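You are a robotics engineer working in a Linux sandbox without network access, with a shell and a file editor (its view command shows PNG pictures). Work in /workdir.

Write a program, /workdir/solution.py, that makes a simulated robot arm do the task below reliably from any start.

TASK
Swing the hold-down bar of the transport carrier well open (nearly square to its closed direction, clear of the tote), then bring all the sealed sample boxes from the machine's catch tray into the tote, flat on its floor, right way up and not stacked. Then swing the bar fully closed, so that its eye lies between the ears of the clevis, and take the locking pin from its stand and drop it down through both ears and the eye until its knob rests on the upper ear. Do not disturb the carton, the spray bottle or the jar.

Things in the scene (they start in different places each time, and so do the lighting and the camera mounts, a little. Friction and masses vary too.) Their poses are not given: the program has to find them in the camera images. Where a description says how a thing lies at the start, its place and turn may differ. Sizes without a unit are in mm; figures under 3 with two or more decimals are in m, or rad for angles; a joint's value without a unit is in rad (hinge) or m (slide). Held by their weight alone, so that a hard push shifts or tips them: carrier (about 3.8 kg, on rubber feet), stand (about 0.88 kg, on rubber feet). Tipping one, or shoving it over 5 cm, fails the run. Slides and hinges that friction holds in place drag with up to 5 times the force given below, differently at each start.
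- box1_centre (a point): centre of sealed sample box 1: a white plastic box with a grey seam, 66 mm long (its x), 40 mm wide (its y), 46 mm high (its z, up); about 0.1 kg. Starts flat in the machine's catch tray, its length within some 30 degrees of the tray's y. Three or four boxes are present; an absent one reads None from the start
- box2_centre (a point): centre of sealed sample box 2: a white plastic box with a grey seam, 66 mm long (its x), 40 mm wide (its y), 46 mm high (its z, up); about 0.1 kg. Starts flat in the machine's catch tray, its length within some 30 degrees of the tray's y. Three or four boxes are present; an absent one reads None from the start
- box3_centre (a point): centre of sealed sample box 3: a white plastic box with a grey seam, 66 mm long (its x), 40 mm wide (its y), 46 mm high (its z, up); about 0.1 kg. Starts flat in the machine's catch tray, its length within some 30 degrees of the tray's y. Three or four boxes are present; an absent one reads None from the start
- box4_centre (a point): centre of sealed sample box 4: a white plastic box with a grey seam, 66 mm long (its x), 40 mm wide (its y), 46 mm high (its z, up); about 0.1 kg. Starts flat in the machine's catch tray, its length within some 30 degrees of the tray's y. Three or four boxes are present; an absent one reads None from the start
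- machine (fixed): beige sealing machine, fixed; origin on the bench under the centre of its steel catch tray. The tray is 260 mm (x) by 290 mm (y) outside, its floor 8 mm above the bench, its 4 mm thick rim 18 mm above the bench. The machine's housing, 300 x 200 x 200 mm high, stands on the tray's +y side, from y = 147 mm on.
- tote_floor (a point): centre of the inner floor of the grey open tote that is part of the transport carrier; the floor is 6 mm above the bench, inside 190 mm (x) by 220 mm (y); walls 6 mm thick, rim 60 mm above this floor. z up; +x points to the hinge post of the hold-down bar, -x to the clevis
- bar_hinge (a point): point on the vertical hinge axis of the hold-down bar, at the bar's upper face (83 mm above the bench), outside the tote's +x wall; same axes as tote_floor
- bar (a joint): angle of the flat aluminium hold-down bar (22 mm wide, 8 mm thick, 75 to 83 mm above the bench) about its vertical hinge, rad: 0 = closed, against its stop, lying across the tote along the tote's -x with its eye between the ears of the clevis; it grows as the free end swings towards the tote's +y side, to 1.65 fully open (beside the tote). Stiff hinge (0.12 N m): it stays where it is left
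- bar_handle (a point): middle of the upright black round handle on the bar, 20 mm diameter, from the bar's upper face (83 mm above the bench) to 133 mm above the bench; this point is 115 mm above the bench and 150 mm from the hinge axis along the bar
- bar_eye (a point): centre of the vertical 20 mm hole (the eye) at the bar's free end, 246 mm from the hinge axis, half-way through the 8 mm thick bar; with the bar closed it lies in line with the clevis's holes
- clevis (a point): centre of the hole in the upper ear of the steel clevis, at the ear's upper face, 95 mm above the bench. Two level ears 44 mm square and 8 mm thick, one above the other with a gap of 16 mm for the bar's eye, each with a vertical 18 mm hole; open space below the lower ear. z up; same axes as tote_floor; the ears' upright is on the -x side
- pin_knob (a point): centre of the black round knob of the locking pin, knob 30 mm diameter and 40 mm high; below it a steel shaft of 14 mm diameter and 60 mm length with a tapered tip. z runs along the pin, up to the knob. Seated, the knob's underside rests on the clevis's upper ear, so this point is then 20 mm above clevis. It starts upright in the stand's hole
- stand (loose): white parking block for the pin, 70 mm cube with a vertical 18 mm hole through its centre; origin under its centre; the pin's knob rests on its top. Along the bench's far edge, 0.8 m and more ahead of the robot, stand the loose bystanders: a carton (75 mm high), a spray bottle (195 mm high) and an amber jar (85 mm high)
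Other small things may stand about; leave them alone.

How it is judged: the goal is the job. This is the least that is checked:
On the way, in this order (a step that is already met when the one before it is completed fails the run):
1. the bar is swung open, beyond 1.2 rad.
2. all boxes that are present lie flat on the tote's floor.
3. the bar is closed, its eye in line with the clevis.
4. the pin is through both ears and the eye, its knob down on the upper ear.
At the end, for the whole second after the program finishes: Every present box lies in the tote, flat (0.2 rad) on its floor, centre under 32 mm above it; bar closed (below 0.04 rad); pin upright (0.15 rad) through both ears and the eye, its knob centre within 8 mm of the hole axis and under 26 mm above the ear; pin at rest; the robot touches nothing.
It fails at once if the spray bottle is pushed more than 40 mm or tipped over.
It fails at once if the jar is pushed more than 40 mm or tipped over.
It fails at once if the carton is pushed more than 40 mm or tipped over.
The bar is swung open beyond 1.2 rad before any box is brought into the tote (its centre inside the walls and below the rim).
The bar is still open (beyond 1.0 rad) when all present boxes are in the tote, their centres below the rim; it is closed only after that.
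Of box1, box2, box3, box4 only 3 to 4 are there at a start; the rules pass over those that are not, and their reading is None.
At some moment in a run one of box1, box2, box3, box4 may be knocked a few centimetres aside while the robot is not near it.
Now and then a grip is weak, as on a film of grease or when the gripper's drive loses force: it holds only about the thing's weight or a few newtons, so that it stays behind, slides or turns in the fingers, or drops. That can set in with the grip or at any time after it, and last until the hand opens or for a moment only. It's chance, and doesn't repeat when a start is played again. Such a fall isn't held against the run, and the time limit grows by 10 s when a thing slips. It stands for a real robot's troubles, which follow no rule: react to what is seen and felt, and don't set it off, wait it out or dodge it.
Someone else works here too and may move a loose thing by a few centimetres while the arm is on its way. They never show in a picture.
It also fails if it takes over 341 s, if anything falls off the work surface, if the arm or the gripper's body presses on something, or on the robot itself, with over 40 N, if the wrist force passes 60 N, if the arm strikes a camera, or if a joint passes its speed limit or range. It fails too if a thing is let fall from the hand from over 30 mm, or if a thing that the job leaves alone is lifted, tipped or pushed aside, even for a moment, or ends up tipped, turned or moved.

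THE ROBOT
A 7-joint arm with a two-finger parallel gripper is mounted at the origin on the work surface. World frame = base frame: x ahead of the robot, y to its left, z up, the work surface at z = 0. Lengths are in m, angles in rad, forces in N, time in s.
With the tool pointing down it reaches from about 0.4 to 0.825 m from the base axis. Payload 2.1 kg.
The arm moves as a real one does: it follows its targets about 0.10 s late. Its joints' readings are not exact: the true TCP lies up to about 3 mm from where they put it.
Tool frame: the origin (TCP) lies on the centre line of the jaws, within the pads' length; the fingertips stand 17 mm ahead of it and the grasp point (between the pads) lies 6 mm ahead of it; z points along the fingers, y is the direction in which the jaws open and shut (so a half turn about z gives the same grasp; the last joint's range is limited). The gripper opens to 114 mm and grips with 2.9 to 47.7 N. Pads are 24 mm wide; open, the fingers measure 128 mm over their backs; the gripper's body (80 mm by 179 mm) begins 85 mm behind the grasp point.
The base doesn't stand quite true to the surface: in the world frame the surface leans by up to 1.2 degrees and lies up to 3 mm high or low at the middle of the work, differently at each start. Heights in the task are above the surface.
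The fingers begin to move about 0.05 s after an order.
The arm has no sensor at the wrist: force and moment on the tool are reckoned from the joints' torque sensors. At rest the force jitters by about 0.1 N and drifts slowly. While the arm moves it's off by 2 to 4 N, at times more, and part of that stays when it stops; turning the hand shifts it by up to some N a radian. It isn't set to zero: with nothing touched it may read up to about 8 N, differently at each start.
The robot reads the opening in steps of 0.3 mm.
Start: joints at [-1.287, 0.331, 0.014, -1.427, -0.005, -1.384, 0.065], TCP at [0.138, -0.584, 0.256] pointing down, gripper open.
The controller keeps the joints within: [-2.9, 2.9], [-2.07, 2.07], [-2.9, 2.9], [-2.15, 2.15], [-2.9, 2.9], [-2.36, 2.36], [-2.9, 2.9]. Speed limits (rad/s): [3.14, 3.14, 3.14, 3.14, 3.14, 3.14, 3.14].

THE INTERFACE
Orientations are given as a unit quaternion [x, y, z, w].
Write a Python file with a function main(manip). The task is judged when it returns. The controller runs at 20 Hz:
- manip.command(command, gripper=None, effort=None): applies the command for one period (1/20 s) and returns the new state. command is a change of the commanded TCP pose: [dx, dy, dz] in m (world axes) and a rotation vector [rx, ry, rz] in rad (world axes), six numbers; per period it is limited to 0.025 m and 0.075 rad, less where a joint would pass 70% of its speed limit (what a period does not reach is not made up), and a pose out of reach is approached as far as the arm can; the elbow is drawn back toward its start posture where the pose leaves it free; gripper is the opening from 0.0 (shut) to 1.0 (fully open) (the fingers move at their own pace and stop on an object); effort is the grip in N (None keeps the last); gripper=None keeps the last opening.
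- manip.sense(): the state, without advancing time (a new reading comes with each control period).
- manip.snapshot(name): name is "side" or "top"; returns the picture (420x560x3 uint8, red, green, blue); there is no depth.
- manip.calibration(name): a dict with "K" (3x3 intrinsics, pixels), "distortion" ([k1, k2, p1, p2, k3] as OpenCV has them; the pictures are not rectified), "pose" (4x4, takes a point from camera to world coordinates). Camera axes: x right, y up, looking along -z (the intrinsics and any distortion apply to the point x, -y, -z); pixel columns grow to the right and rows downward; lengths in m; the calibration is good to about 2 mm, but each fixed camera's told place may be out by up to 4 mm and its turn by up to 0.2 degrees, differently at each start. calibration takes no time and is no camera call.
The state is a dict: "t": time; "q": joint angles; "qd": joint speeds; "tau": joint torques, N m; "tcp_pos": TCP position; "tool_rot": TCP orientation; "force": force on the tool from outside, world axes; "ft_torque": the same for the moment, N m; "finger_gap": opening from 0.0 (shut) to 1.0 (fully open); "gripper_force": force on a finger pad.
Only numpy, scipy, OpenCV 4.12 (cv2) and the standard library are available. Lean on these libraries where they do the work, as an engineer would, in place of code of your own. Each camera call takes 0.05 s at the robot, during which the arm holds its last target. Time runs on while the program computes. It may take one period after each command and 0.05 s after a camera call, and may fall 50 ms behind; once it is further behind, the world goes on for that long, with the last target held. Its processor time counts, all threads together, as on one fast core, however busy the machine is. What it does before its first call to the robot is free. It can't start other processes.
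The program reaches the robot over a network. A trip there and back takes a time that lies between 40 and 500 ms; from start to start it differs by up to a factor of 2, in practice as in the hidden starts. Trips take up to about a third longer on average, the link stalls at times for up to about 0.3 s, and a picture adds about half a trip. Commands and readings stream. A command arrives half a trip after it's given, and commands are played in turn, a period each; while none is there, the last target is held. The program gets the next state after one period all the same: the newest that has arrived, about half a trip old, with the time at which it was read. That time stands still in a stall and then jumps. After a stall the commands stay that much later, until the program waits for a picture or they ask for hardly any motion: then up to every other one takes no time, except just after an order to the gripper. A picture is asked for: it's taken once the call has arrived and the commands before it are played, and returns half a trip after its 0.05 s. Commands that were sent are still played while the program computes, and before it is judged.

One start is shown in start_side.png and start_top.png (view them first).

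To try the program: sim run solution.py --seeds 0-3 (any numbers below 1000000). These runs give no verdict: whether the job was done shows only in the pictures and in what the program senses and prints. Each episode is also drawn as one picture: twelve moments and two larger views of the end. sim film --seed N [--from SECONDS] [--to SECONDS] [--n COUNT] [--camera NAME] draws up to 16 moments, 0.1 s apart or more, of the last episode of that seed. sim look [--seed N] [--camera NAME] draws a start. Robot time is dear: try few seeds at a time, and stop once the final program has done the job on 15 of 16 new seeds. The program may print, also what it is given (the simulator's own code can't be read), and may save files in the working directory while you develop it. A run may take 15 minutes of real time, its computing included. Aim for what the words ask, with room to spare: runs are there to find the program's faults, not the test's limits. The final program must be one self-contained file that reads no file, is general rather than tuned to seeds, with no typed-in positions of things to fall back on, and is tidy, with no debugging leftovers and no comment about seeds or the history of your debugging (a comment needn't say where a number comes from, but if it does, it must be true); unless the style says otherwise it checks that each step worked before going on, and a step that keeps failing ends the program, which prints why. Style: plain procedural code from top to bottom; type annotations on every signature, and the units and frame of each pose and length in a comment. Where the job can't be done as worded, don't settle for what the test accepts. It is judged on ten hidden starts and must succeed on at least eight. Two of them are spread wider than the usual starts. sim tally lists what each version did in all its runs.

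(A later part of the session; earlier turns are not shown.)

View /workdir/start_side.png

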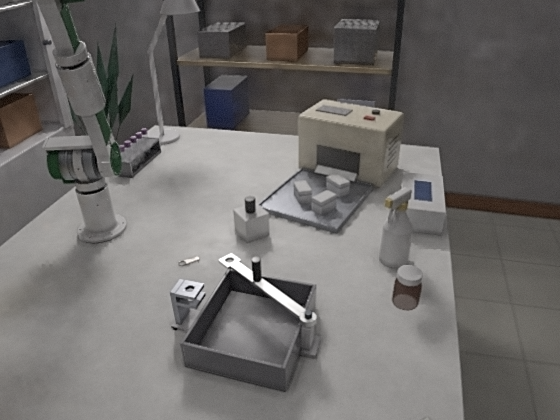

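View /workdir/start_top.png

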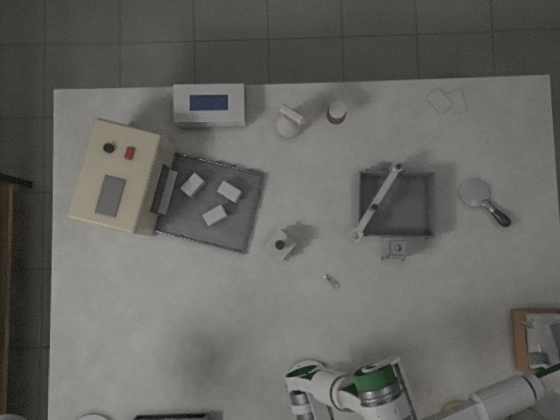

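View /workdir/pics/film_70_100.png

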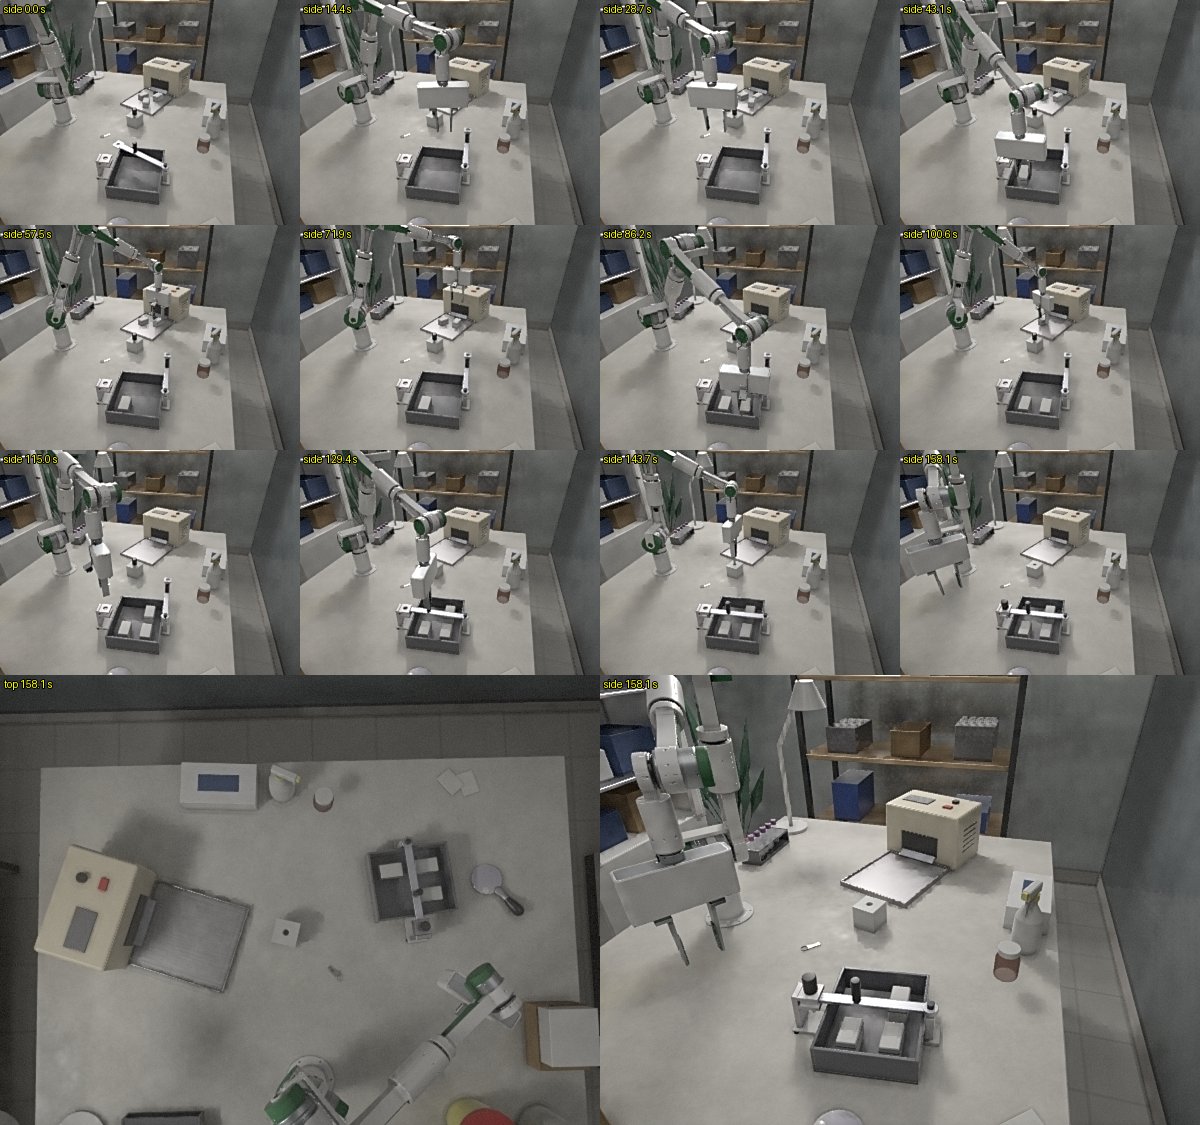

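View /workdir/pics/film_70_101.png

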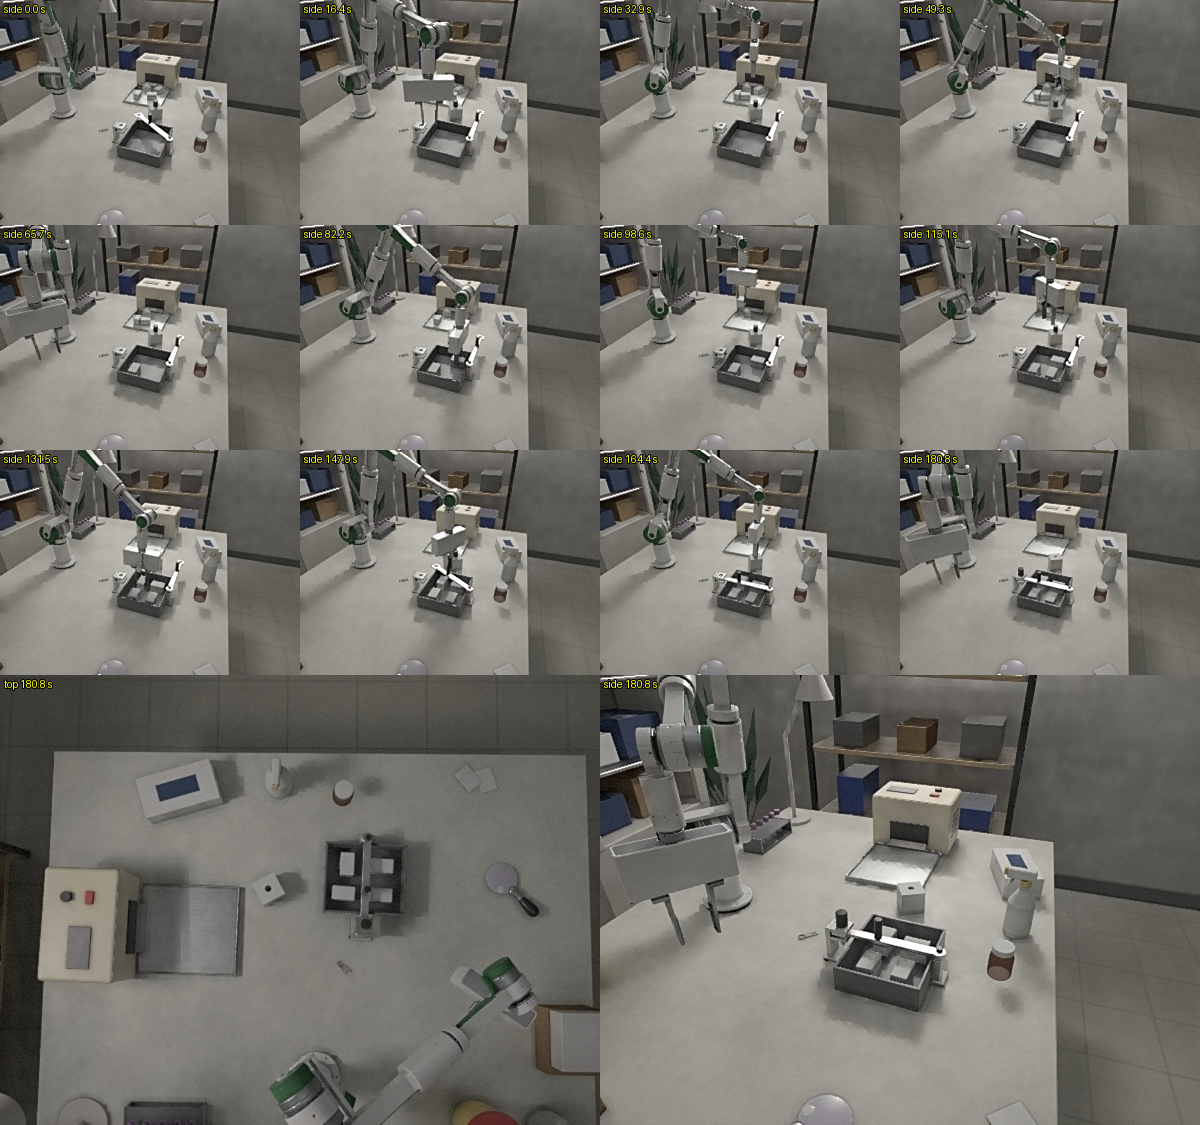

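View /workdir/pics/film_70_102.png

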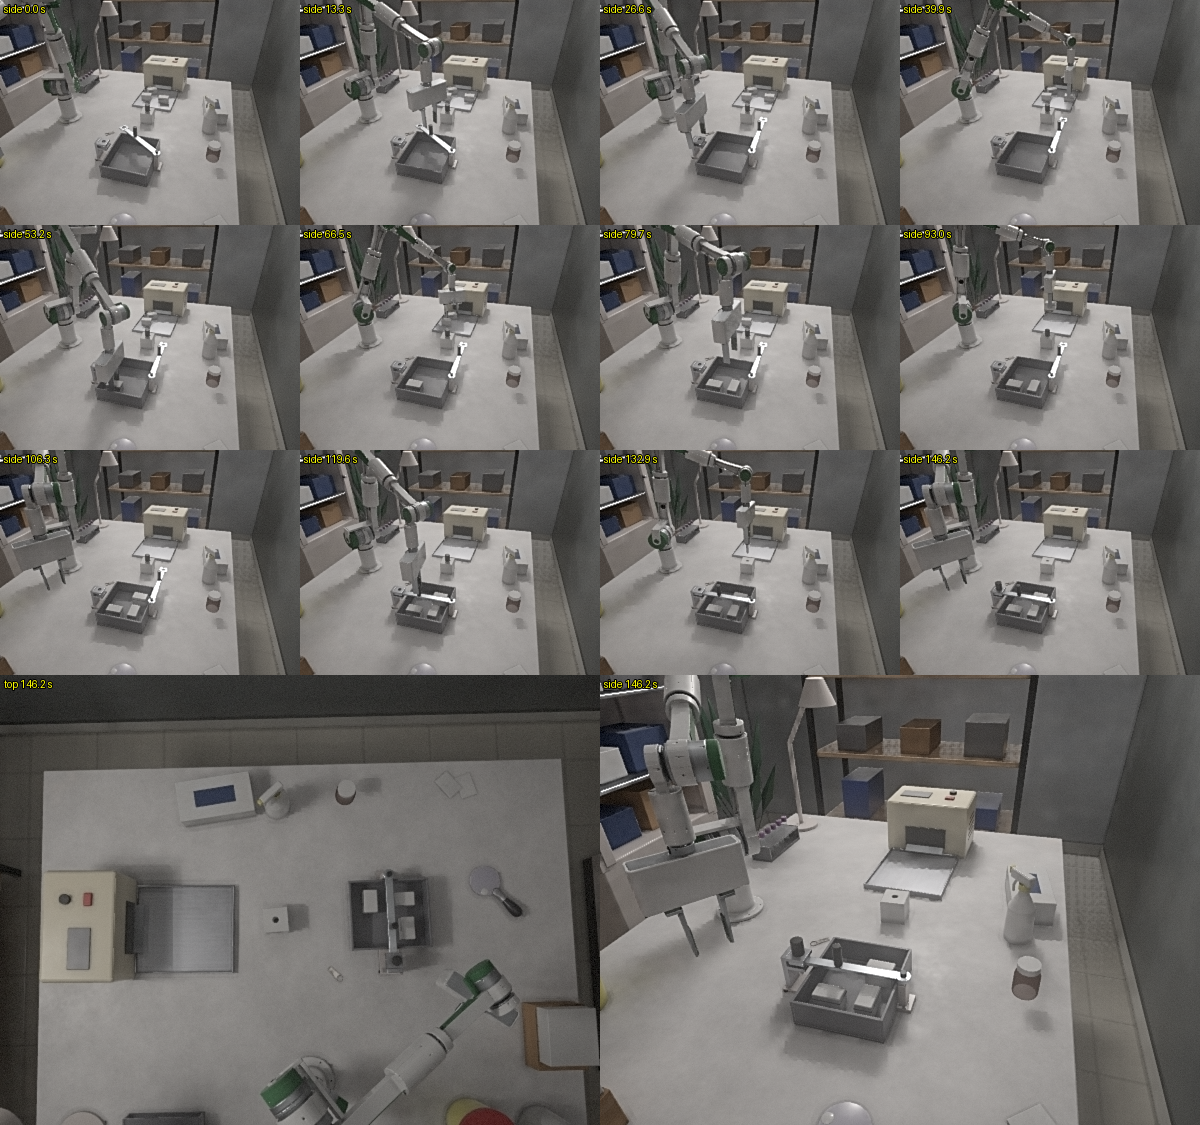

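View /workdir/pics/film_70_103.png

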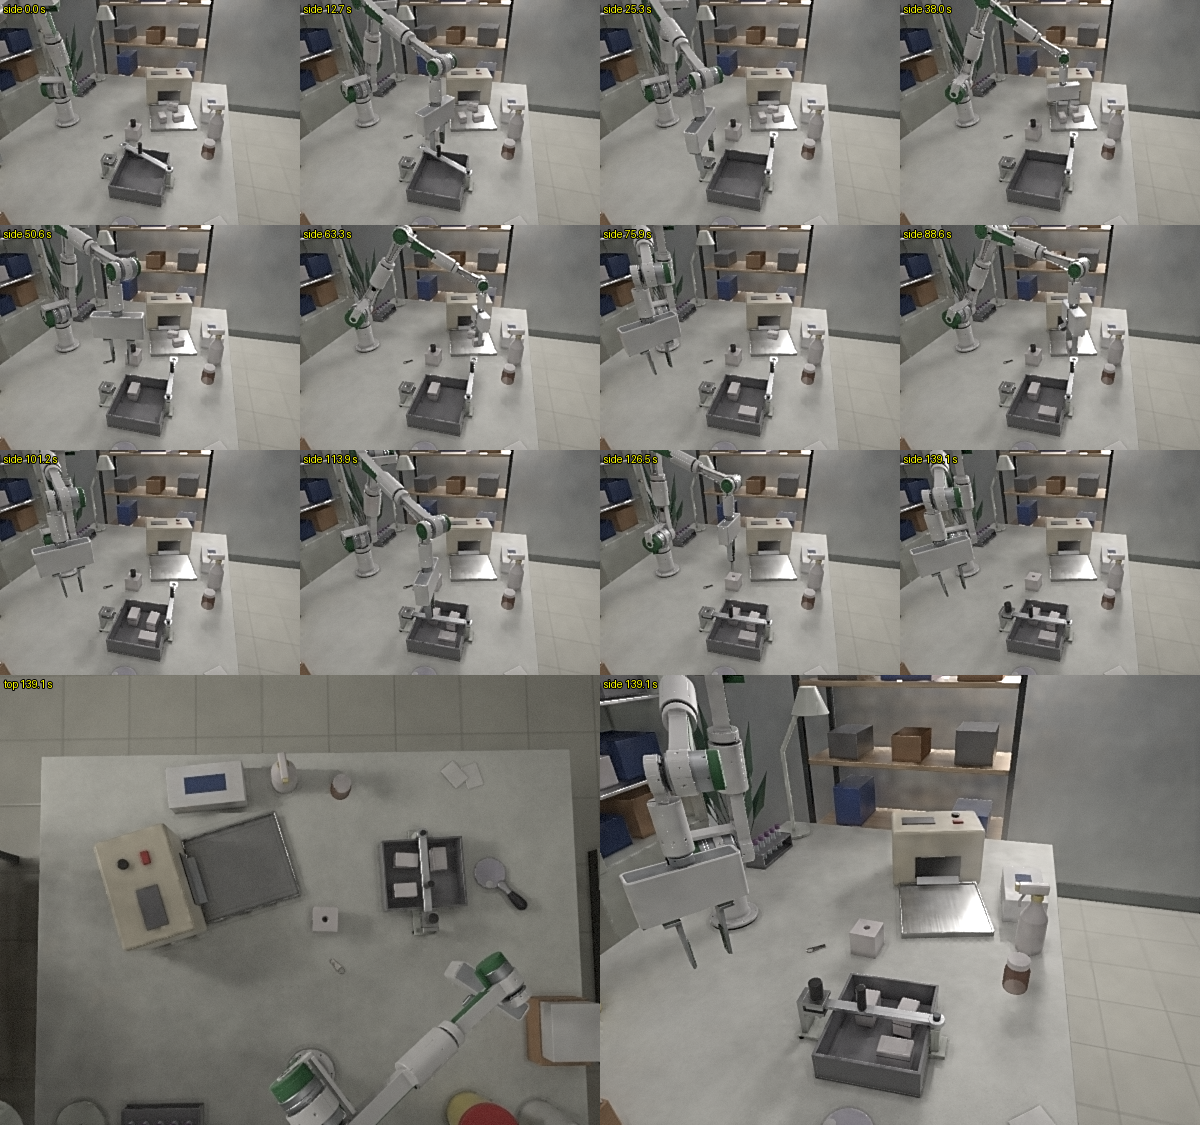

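```bash
cd /workdir && md5sum solution.py && sim run solution.py --seeds 104-109 2>&1 | tee final2.log
```

```text
14a7dc6f9f642b13dc8c636495d42481  solution.py
seed 104: ran (148.82 s, 3.95 s of it while the program computed)
  peaks (forces smoothed over 0.04 s; joint_speed as a share of its limit): {'wrist_N': 19.14, 'joint_speed': 0.55}; upsets: ['box1 knocked at 27.2 s']
  printed:
    [ 17.5 s] the bar stands at 1.53 rad
    [ 28.3 s] felt the clevis [ 5.2 -0.8] mm from where it was seen
    [ 28.3 s] boxes: 0 stowed, 4 to move, 0 doubtful
    [ 33.2 s] what the hand came for is no longer where it was seen
    [ 37.9 s] boxes: 0 stowed, 4 to move, 0 doubtful
    [ 60.9 s] boxes: 1 stowed, 3 to move, 0 doubtful
    [ 82.8 s] boxes: 2 stowed, 2 to move, 0 doubtful
    [106.1 s] boxes: 3 stowed, 1 to move, 0 doubtful
    [129.9 s] boxes: 4 stowed, 0 to move, 0 doubtful
    [147.3 s] the bar stands at 0.00 rad
    Gave up: the pin has fallen and cannot be found.
seed 105: ran (156.36 s, 3.54 s of it while the program computed)
  peaks (forces smoothed over 0.04 s; joint_speed as a share of its limit): {'wrist_N': 17.07, 'joint_speed': 0.39}; upsets: ['carrier was moved 29 mm at 4.3 s', 'box2 knocked at 27.3 s']
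  printed:
    [  4.6 s] what the hand came for is no longer where it was seen
    [  7.3 s] the carrier has moved
    [  7.3 s] the bar stands at 0.41 rad
    [ 22.9 s] the bar stands at 1.57 rad
    [ 32.4 s] felt the clevis [ 0.7 -4.3] mm from where it was seen
    [ 32.4 s] boxes: 0 stowed, 3 to move, 0 doubtful
    [ 37.1 s] what the hand came for is no longer where it was seen
    [ 41.9 s] boxes: 0 stowed, 3 to move, 0 doubtful
    [ 67.5 s] boxes: 1 stowed, 2 to move, 0 doubtful
    [ 92.2 s] boxes: 2 stowed, 1 to move, 0 doubtful
    [116.4 s] boxes: 3 stowed, 0 to move, 0 doubtful
    [133.0 s] the bar stands at 0.00 rad
    [154.9 s] done
seed 106: ran (171.1 s, 2.96 s of it while the program computed)
  peaks (forces smoothed over 0.04 s; joint_speed as a share of its limit): {'wrist_N': 19.51, 'joint_speed': 0.37}; upsets: ['box2 knocked at 52.1 s']
  printed:
    [ 18.4 s] the bar stands at 1.57 rad
    [ 29.3 s] felt the clevis [-2.9  2.8] mm from where it was seen
    [ 29.3 s] boxes: 0 stowed, 4 to move, 0 doubtful
    [ 55.7 s] boxes: 1 stowed, 3 to move, 0 doubtful
    [ 80.1 s] boxes: 2 stowed, 2 to move, 0 doubtful
    [104.9 s] boxes: 3 stowed, 1 to move, 0 doubtful
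    [129.0 s] boxes: 4 stowed, 0 to move, 0 doubtful
    [147.5 s] the bar stands at 0.00 rad
    [169.6 s] done
seed 107: ran (161.01 s, 3.42 s of it while the program computed)
  peaks (forces smoothed over 0.04 s; joint_speed as a share of its limit): {'wrist_N': 14.36, 'joint_speed': 0.36}; upsets: ['box2 knocked at 48.1 s']
  printed:
    [ 16.8 s] the bar stands at 1.55 rad
    [ 26.5 s] felt the clevis [0.6 1.9] mm from where it was seen
    [ 26.5 s] boxes: 0 stowed, 4 to move, 0 doubtful
    [ 49.5 s] boxes: 1 stowed, 3 to move, 0 doubtful
    [ 73.8 s] boxes: 2 stowed, 2 to move, 0 doubtful
    [ 98.1 s] boxes: 3 stowed, 1 to move, 0 doubtful
    [121.4 s] boxes: 4 stowed, 0 to move, 0 doubtful
    [138.2 s] the bar stands at 0.01 rad
    [159.6 s] done
seed 108: ran (177.91 s, 3.2 s of it while the program computed)
  peaks (forces smoothed over 0.04 s; joint_speed as a share of its limit): {'wrist_N': 17.45, 'joint_speed': 0.42}; upsets: ['carrier was moved 27 mm at 3.9 s', 'box2 knocked at 50.6 s']
  printed:
    [  5.1 s] what the hand came for is no longer where it was seen
    [  8.2 s] the carrier has moved
    [  8.2 s] the bar stands at 0.32 rad
    [ 22.9 s] the bar stands at 1.56 rad
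    [ 32.5 s] felt the clevis [ 0.3 -0.7] mm from where it was seen
    [ 32.5 s] boxes: 0 stowed, 4 to move, 0 doubtful
    [ 42.5 s] no good grip: 4 N at 66 mm
    [ 58.8 s] boxes: 1 stowed, 2 to move, 1 doubtful
    [ 83.7 s] boxes: 2 stowed, 1 to move, 1 doubtful
    [107.4 s] boxes: 3 stowed, 0 to move, 1 doubtful
    [136.8 s] boxes: 4 stowed, 0 to move, 0 doubtful
    [154.7 s] the bar stands at -0.00 rad
    [176.4 s] done
seed 109: ran (183.08 s, 3.64 s of it while the program computed)
  peaks (forces smoothed over 0.04 s; joint_speed as a share of its limit): {'wrist_N': 18.76, 'joint_speed': 0.37}
  printed:
    [ 18.1 s] the bar stands at 1.53 rad
    [ 27.8 s] felt the clevis [ 4.4 -0.6] mm from where it was seen
    [ 27.8 s] boxes: 0 stowed, 1 to move, 2 doubtful
    [ 37.9 s] no good grip: 2 N at 40 mm
    [ 39.2 s] no good grip: 3 N at 40 mm
    [ 45.8 s] boxes: 0 stowed, 1 to move, 2 doubtful
    [ 55.3 s] no good grip: 9 N at 40 mm
    [ 72.5 s] boxes: 1 stowed, 0 to move, 2 doubtful
    [ 96.7 s] boxes: 2 stowed, 0 to move, 1 doubtful
    [124.2 s] boxes: 3 stowed, 0 to move, 1 doubtful
    [134.5 s] no good grip: 0 N at 1 mm
    [142.1 s] boxes: 3 stowed, 0 to move, 0 doubtful
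    [159.5 s] the bar stands at -0.00 rad
    [181.6 s] done
seed 104 drawn, picture: /workdir/pics/film_76_104.png
seed 105 drawn, picture: /workdir/pics/film_76_105.png
seed 106 drawn, picture: /workdir/pics/film_76_106.png
seed 107 drawn, picture: /workdir/pics/film_76_107.png
seed 108 drawn, picture: /workdir/pics/film_76_108.png
seed 109 drawn, picture: /workdir/pics/film_76_109.png
6 run
```

View /workdir/pics/film_76_104.png

View /workdir/pics/film_76_109.png

View /workdir/pics/film_76_108.png

```bash
cd /workdir && cat rep.py dev.py; ls data; sed -n 1,30p t3.py
```

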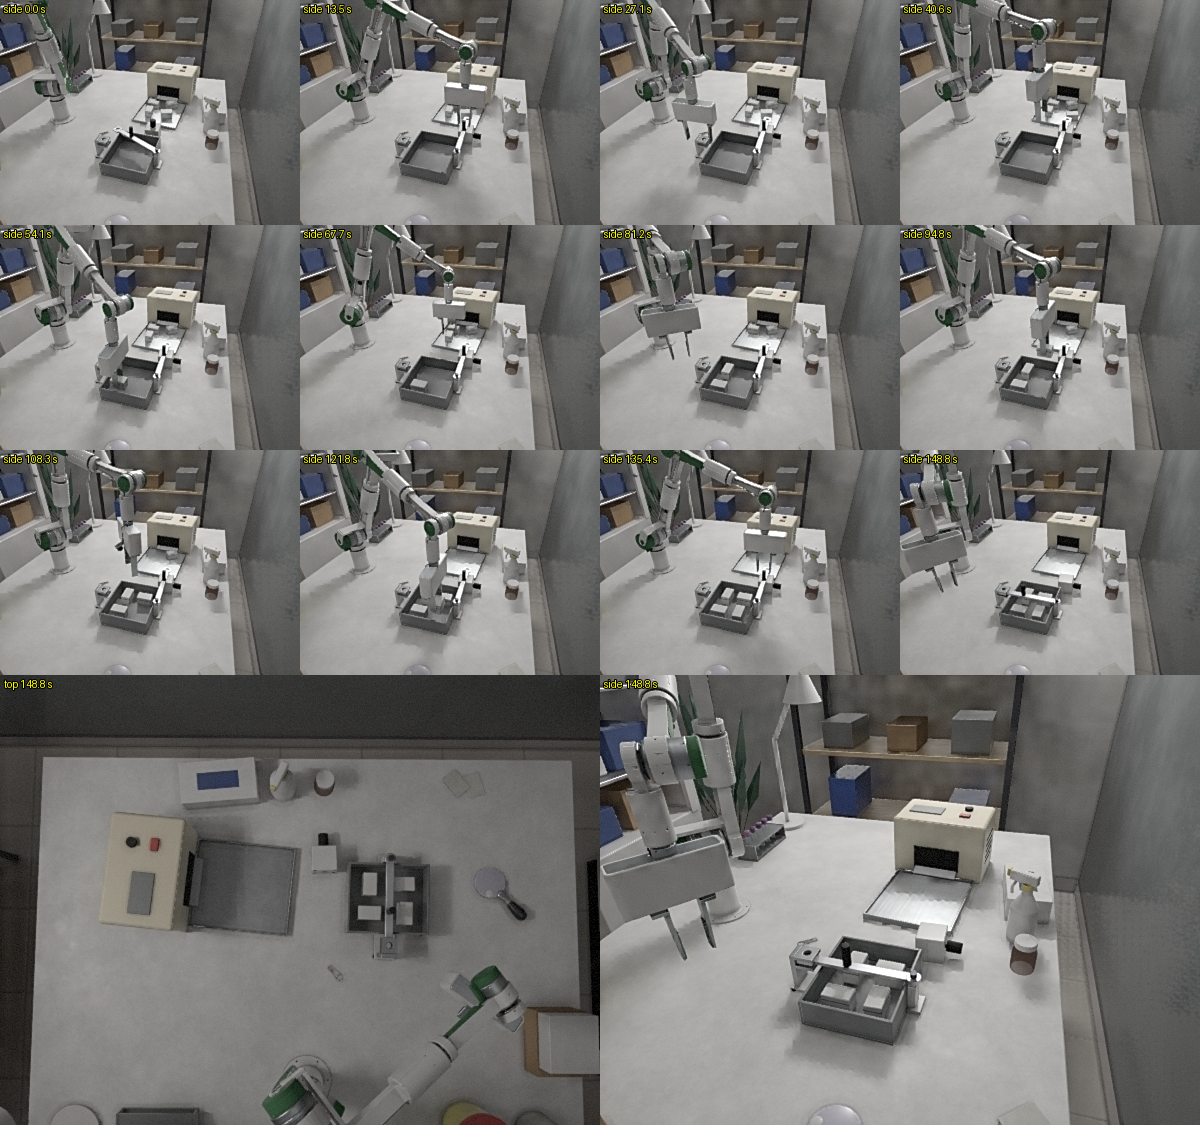

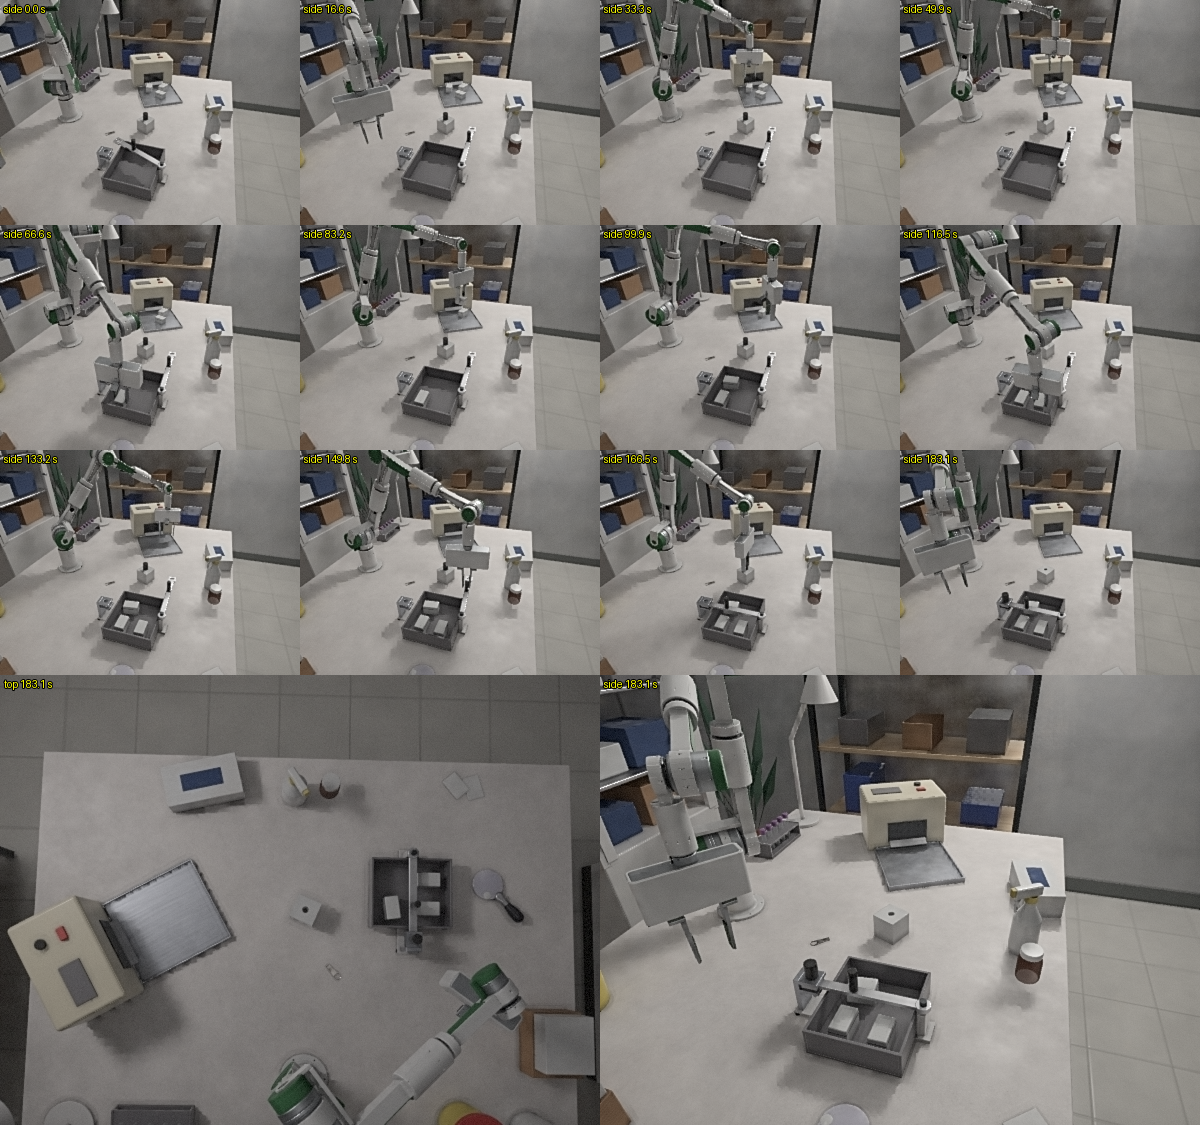

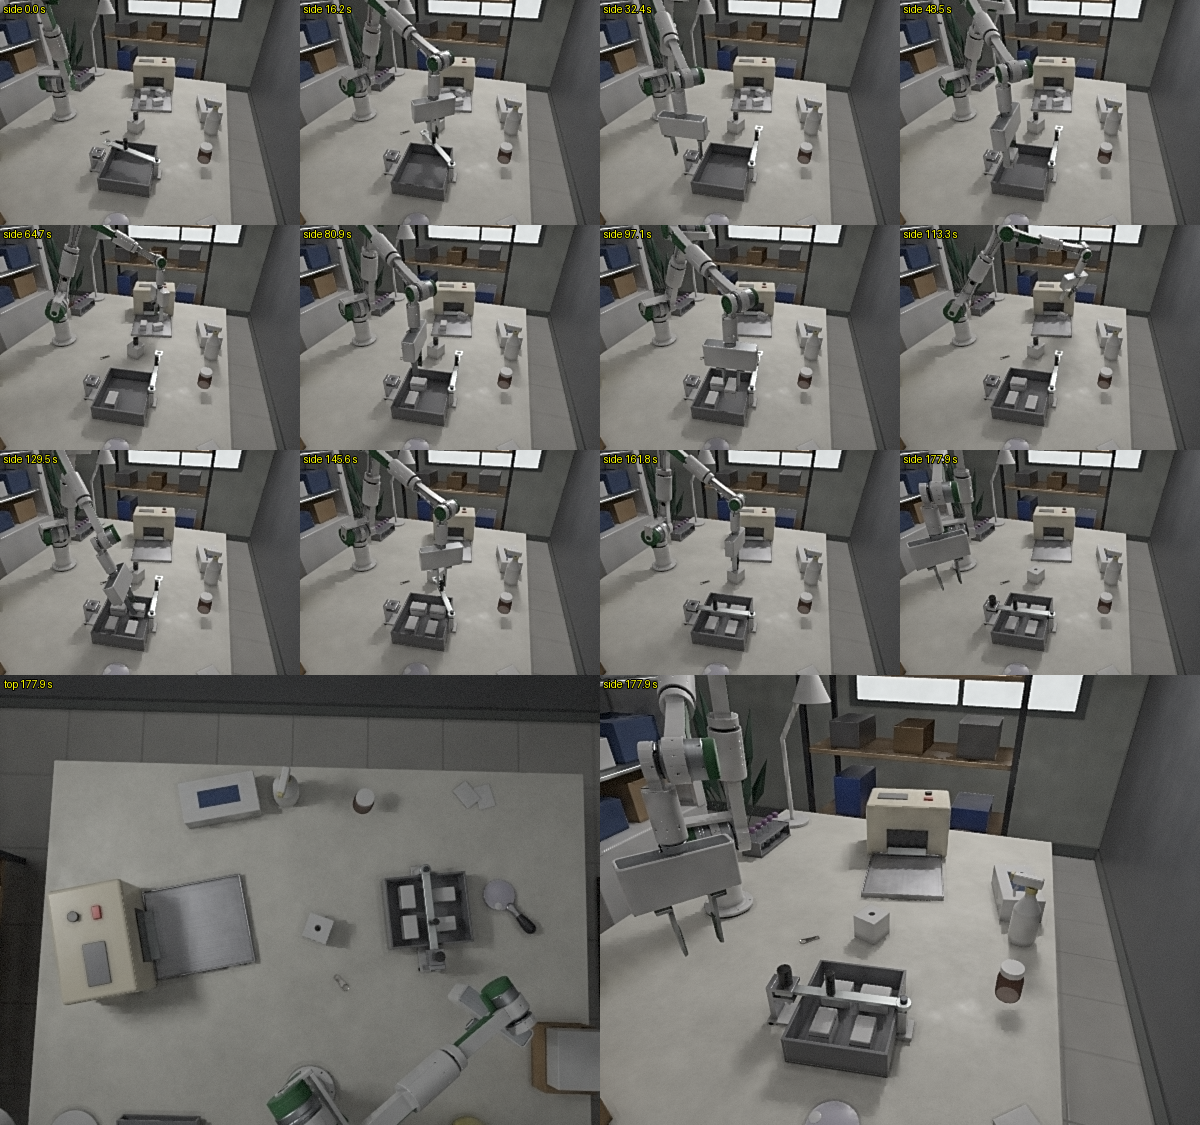

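```text
from lib import *
import pickle,dev
from dev import up
np.set_printoptions(precision=4,suppress=True,linewidth=170)
cv2.setNumThreads(1)
def replay(s):
    log,pics,cal=pickle.load(open(f'data/r{s:03d}.pkl','rb'))
    cams={n:dict(K=c['K'],distortion=c['distortion'],pose=c['pose']@np.diag([1,-1,-1,1])) for n,c in cal.items()}
    G={}
    for n,i,t,p in pics: G.setdefault(i,{'t':t}).setdefault(n,[]).append(p)
    G=list(G.values())
    cams,bench,car,mac=survey({n:make_view(cams[n],G[0][n]) for n in cams})
    V=[(g['t'],{n:make_view(cams[n],g[n]) for n in cams if n in g}) for g in G]
    return log,V,bench,car,mac
import pickle,numpy as np,cv2
def load(s): return pickle.load(open(f'/workdir/data/s{s:03d}.pkl','rb'))
def grid(ims,n):
    while len(ims)%n: ims.append(np.zeros_like(ims[0]))
    return np.vstack([np.hstack(ims[i:i+n]) for i in range(0,len(ims),n)])
def up(a,k): return cv2.resize(np.clip(a,0,255).astype(np.uint8)[...,::-1],None,fx=k,fy=k,interpolation=cv2.INTER_CUBIC)
cand.pkl
dyn.pkl
fit.pkl
fit2.pkl
r000.pkl
r001.pkl
r002.pkl
r003.pkl
r004.pkl
r005.pkl
r006.pkl
r007.pkl
r008.pkl
r009.pkl
r010.pkl
r011.pkl
r012.pkl
r013.pkl
r015.pkl
r016.pkl
r017.pkl
r018.pkl
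r019.pkl
r020.pkl
r021.pkl
r022.pkl
r023.pkl
r024.pkl
s000.pkl
s001.pkl
s002.pkl
s003.pkl
s004.pkl
s005.pkl
s006.pkl
s007.pkl
s008.pkl
s009.pkl
s010.pkl
s011.pkl
s012.pkl
s013.pkl
s014.pkl
s015.pkl
s016.pkl
s017.pkl
s018.pkl
s019.pkl
s020.pkl
s021.pkl
s022.pkl
s023.pkl
s024.pkl
s025.pkl
s026.pkl
s027.pkl
s028.pkl
s029.pkl
s030.pkl
s031.pkl
s032.pkl
s033.pkl
s034.pkl
s035.pkl
import time,sys
from part1 import *
from dev import load,up,pickle
import dev
cv2.setNumThreads(1)
def draw(img,v,model,pose,k,col=(0,0,255),o=(0,0)):
    e,l,w=edge_pixels(v,model,np.array([pose]))
    for (a,b),ww in zip(e[0],w[0]):
        if ww>0: cv2.line(img,tuple(np.int32(((a-o+.5)*k-.5)*16)),tuple(np.int32(((b-o+.5)*k-.5)*16)),col,1,cv2.LINE_AA,4)
def crop(v,p,w,h,k,items):
    o=np.int32(project(v,np.array(p,float))-[w//2,h//2]); a=cv2.getRectSubPix(np.clip(v['rgb']*1.3,0,255).astype(np.uint8),(w,h),(o[0]+(w-1)/2,o[1]+(h-1)/2)); a=up(a,k)
    for m,pose,col in items: draw(a,v,m,pose,k,col,o)
    return a
def one(s):
    d=load(s); t=time.process_time()
    cams={n:dict(K=d['cal_'+n]['K'],distortion=d['cal_'+n]['distortion'],pose=d['cal_'+n]['pose']@np.diag([1,-1,-1,1])) for n in('top','side')}
    V={n:make_view(cams[n],d[n]) for n in cams}
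    cams,bench,car,mac=survey(V); t1=time.process_time()
    V={n:make_view(cams[n],d[n]) for n in cams}
    a=find_bar(V,car); kn,ks=find_knob(V,workspace(.005,[0])); t2=time.process_time()
    B=find_boxes(V,poses_within(mac,.11,.125),TRAY_FLOOR,machine_solids(mac)); t3=time.process_time()
    print(s,'tilt',np.round(np.degrees(Rotation.from_matrix(bench[:3,:3]).as_rotvec()[:2]),1),'car %.2f mac %.2f bar %.2f knob %.2f'%(match(V,CARRIER,car[None])[0],match(V,MACHINE,mac[None])[0],a,ks),np.round(kn,3),[round(b[1],2) for b in B[:6]],'ymax %.3f'%max(to_local(mac,b[0])[1] for b in B[:3]),'t %.1f %.1f %.1f'%(t1-t,t2-t1,t3-t2))
    bm=box_models(TRAY_FLOOR)
    im=np.hstack([crop(V[n],[*mac[:2],.03],150,110,3,[(bm[n],b[0],(0,0,255) if i<3 else (0,255,255) if i==3 else (255,0,0)) for i,b in enumerate(B[:5])]) for n in V])
    im2=np.hstack([crop(V[n],[car[0]-.02,car[1]+.08,.05],225,165,2,[(CARRIER[n],car,(0,0,255)),(BAR[n],bar_pose(car,a),(0,255,0)),(HANDLE[n],facing_side_camera(V,handle_place(car,a)),(0,255,0)),(KNOB[n],facing_side_camera(V,kn),(0,255,0))]) for n in V])
    cv2.putText(im,str(s),(5,20),0,.7,(0,255,255),2)
    return im,im2,(cams,bench,car,mac,a,kn,B)
if __name__=='__main__':
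    from multiprocessing import Pool
    R=Pool(4).map(one,range(36),1)
```

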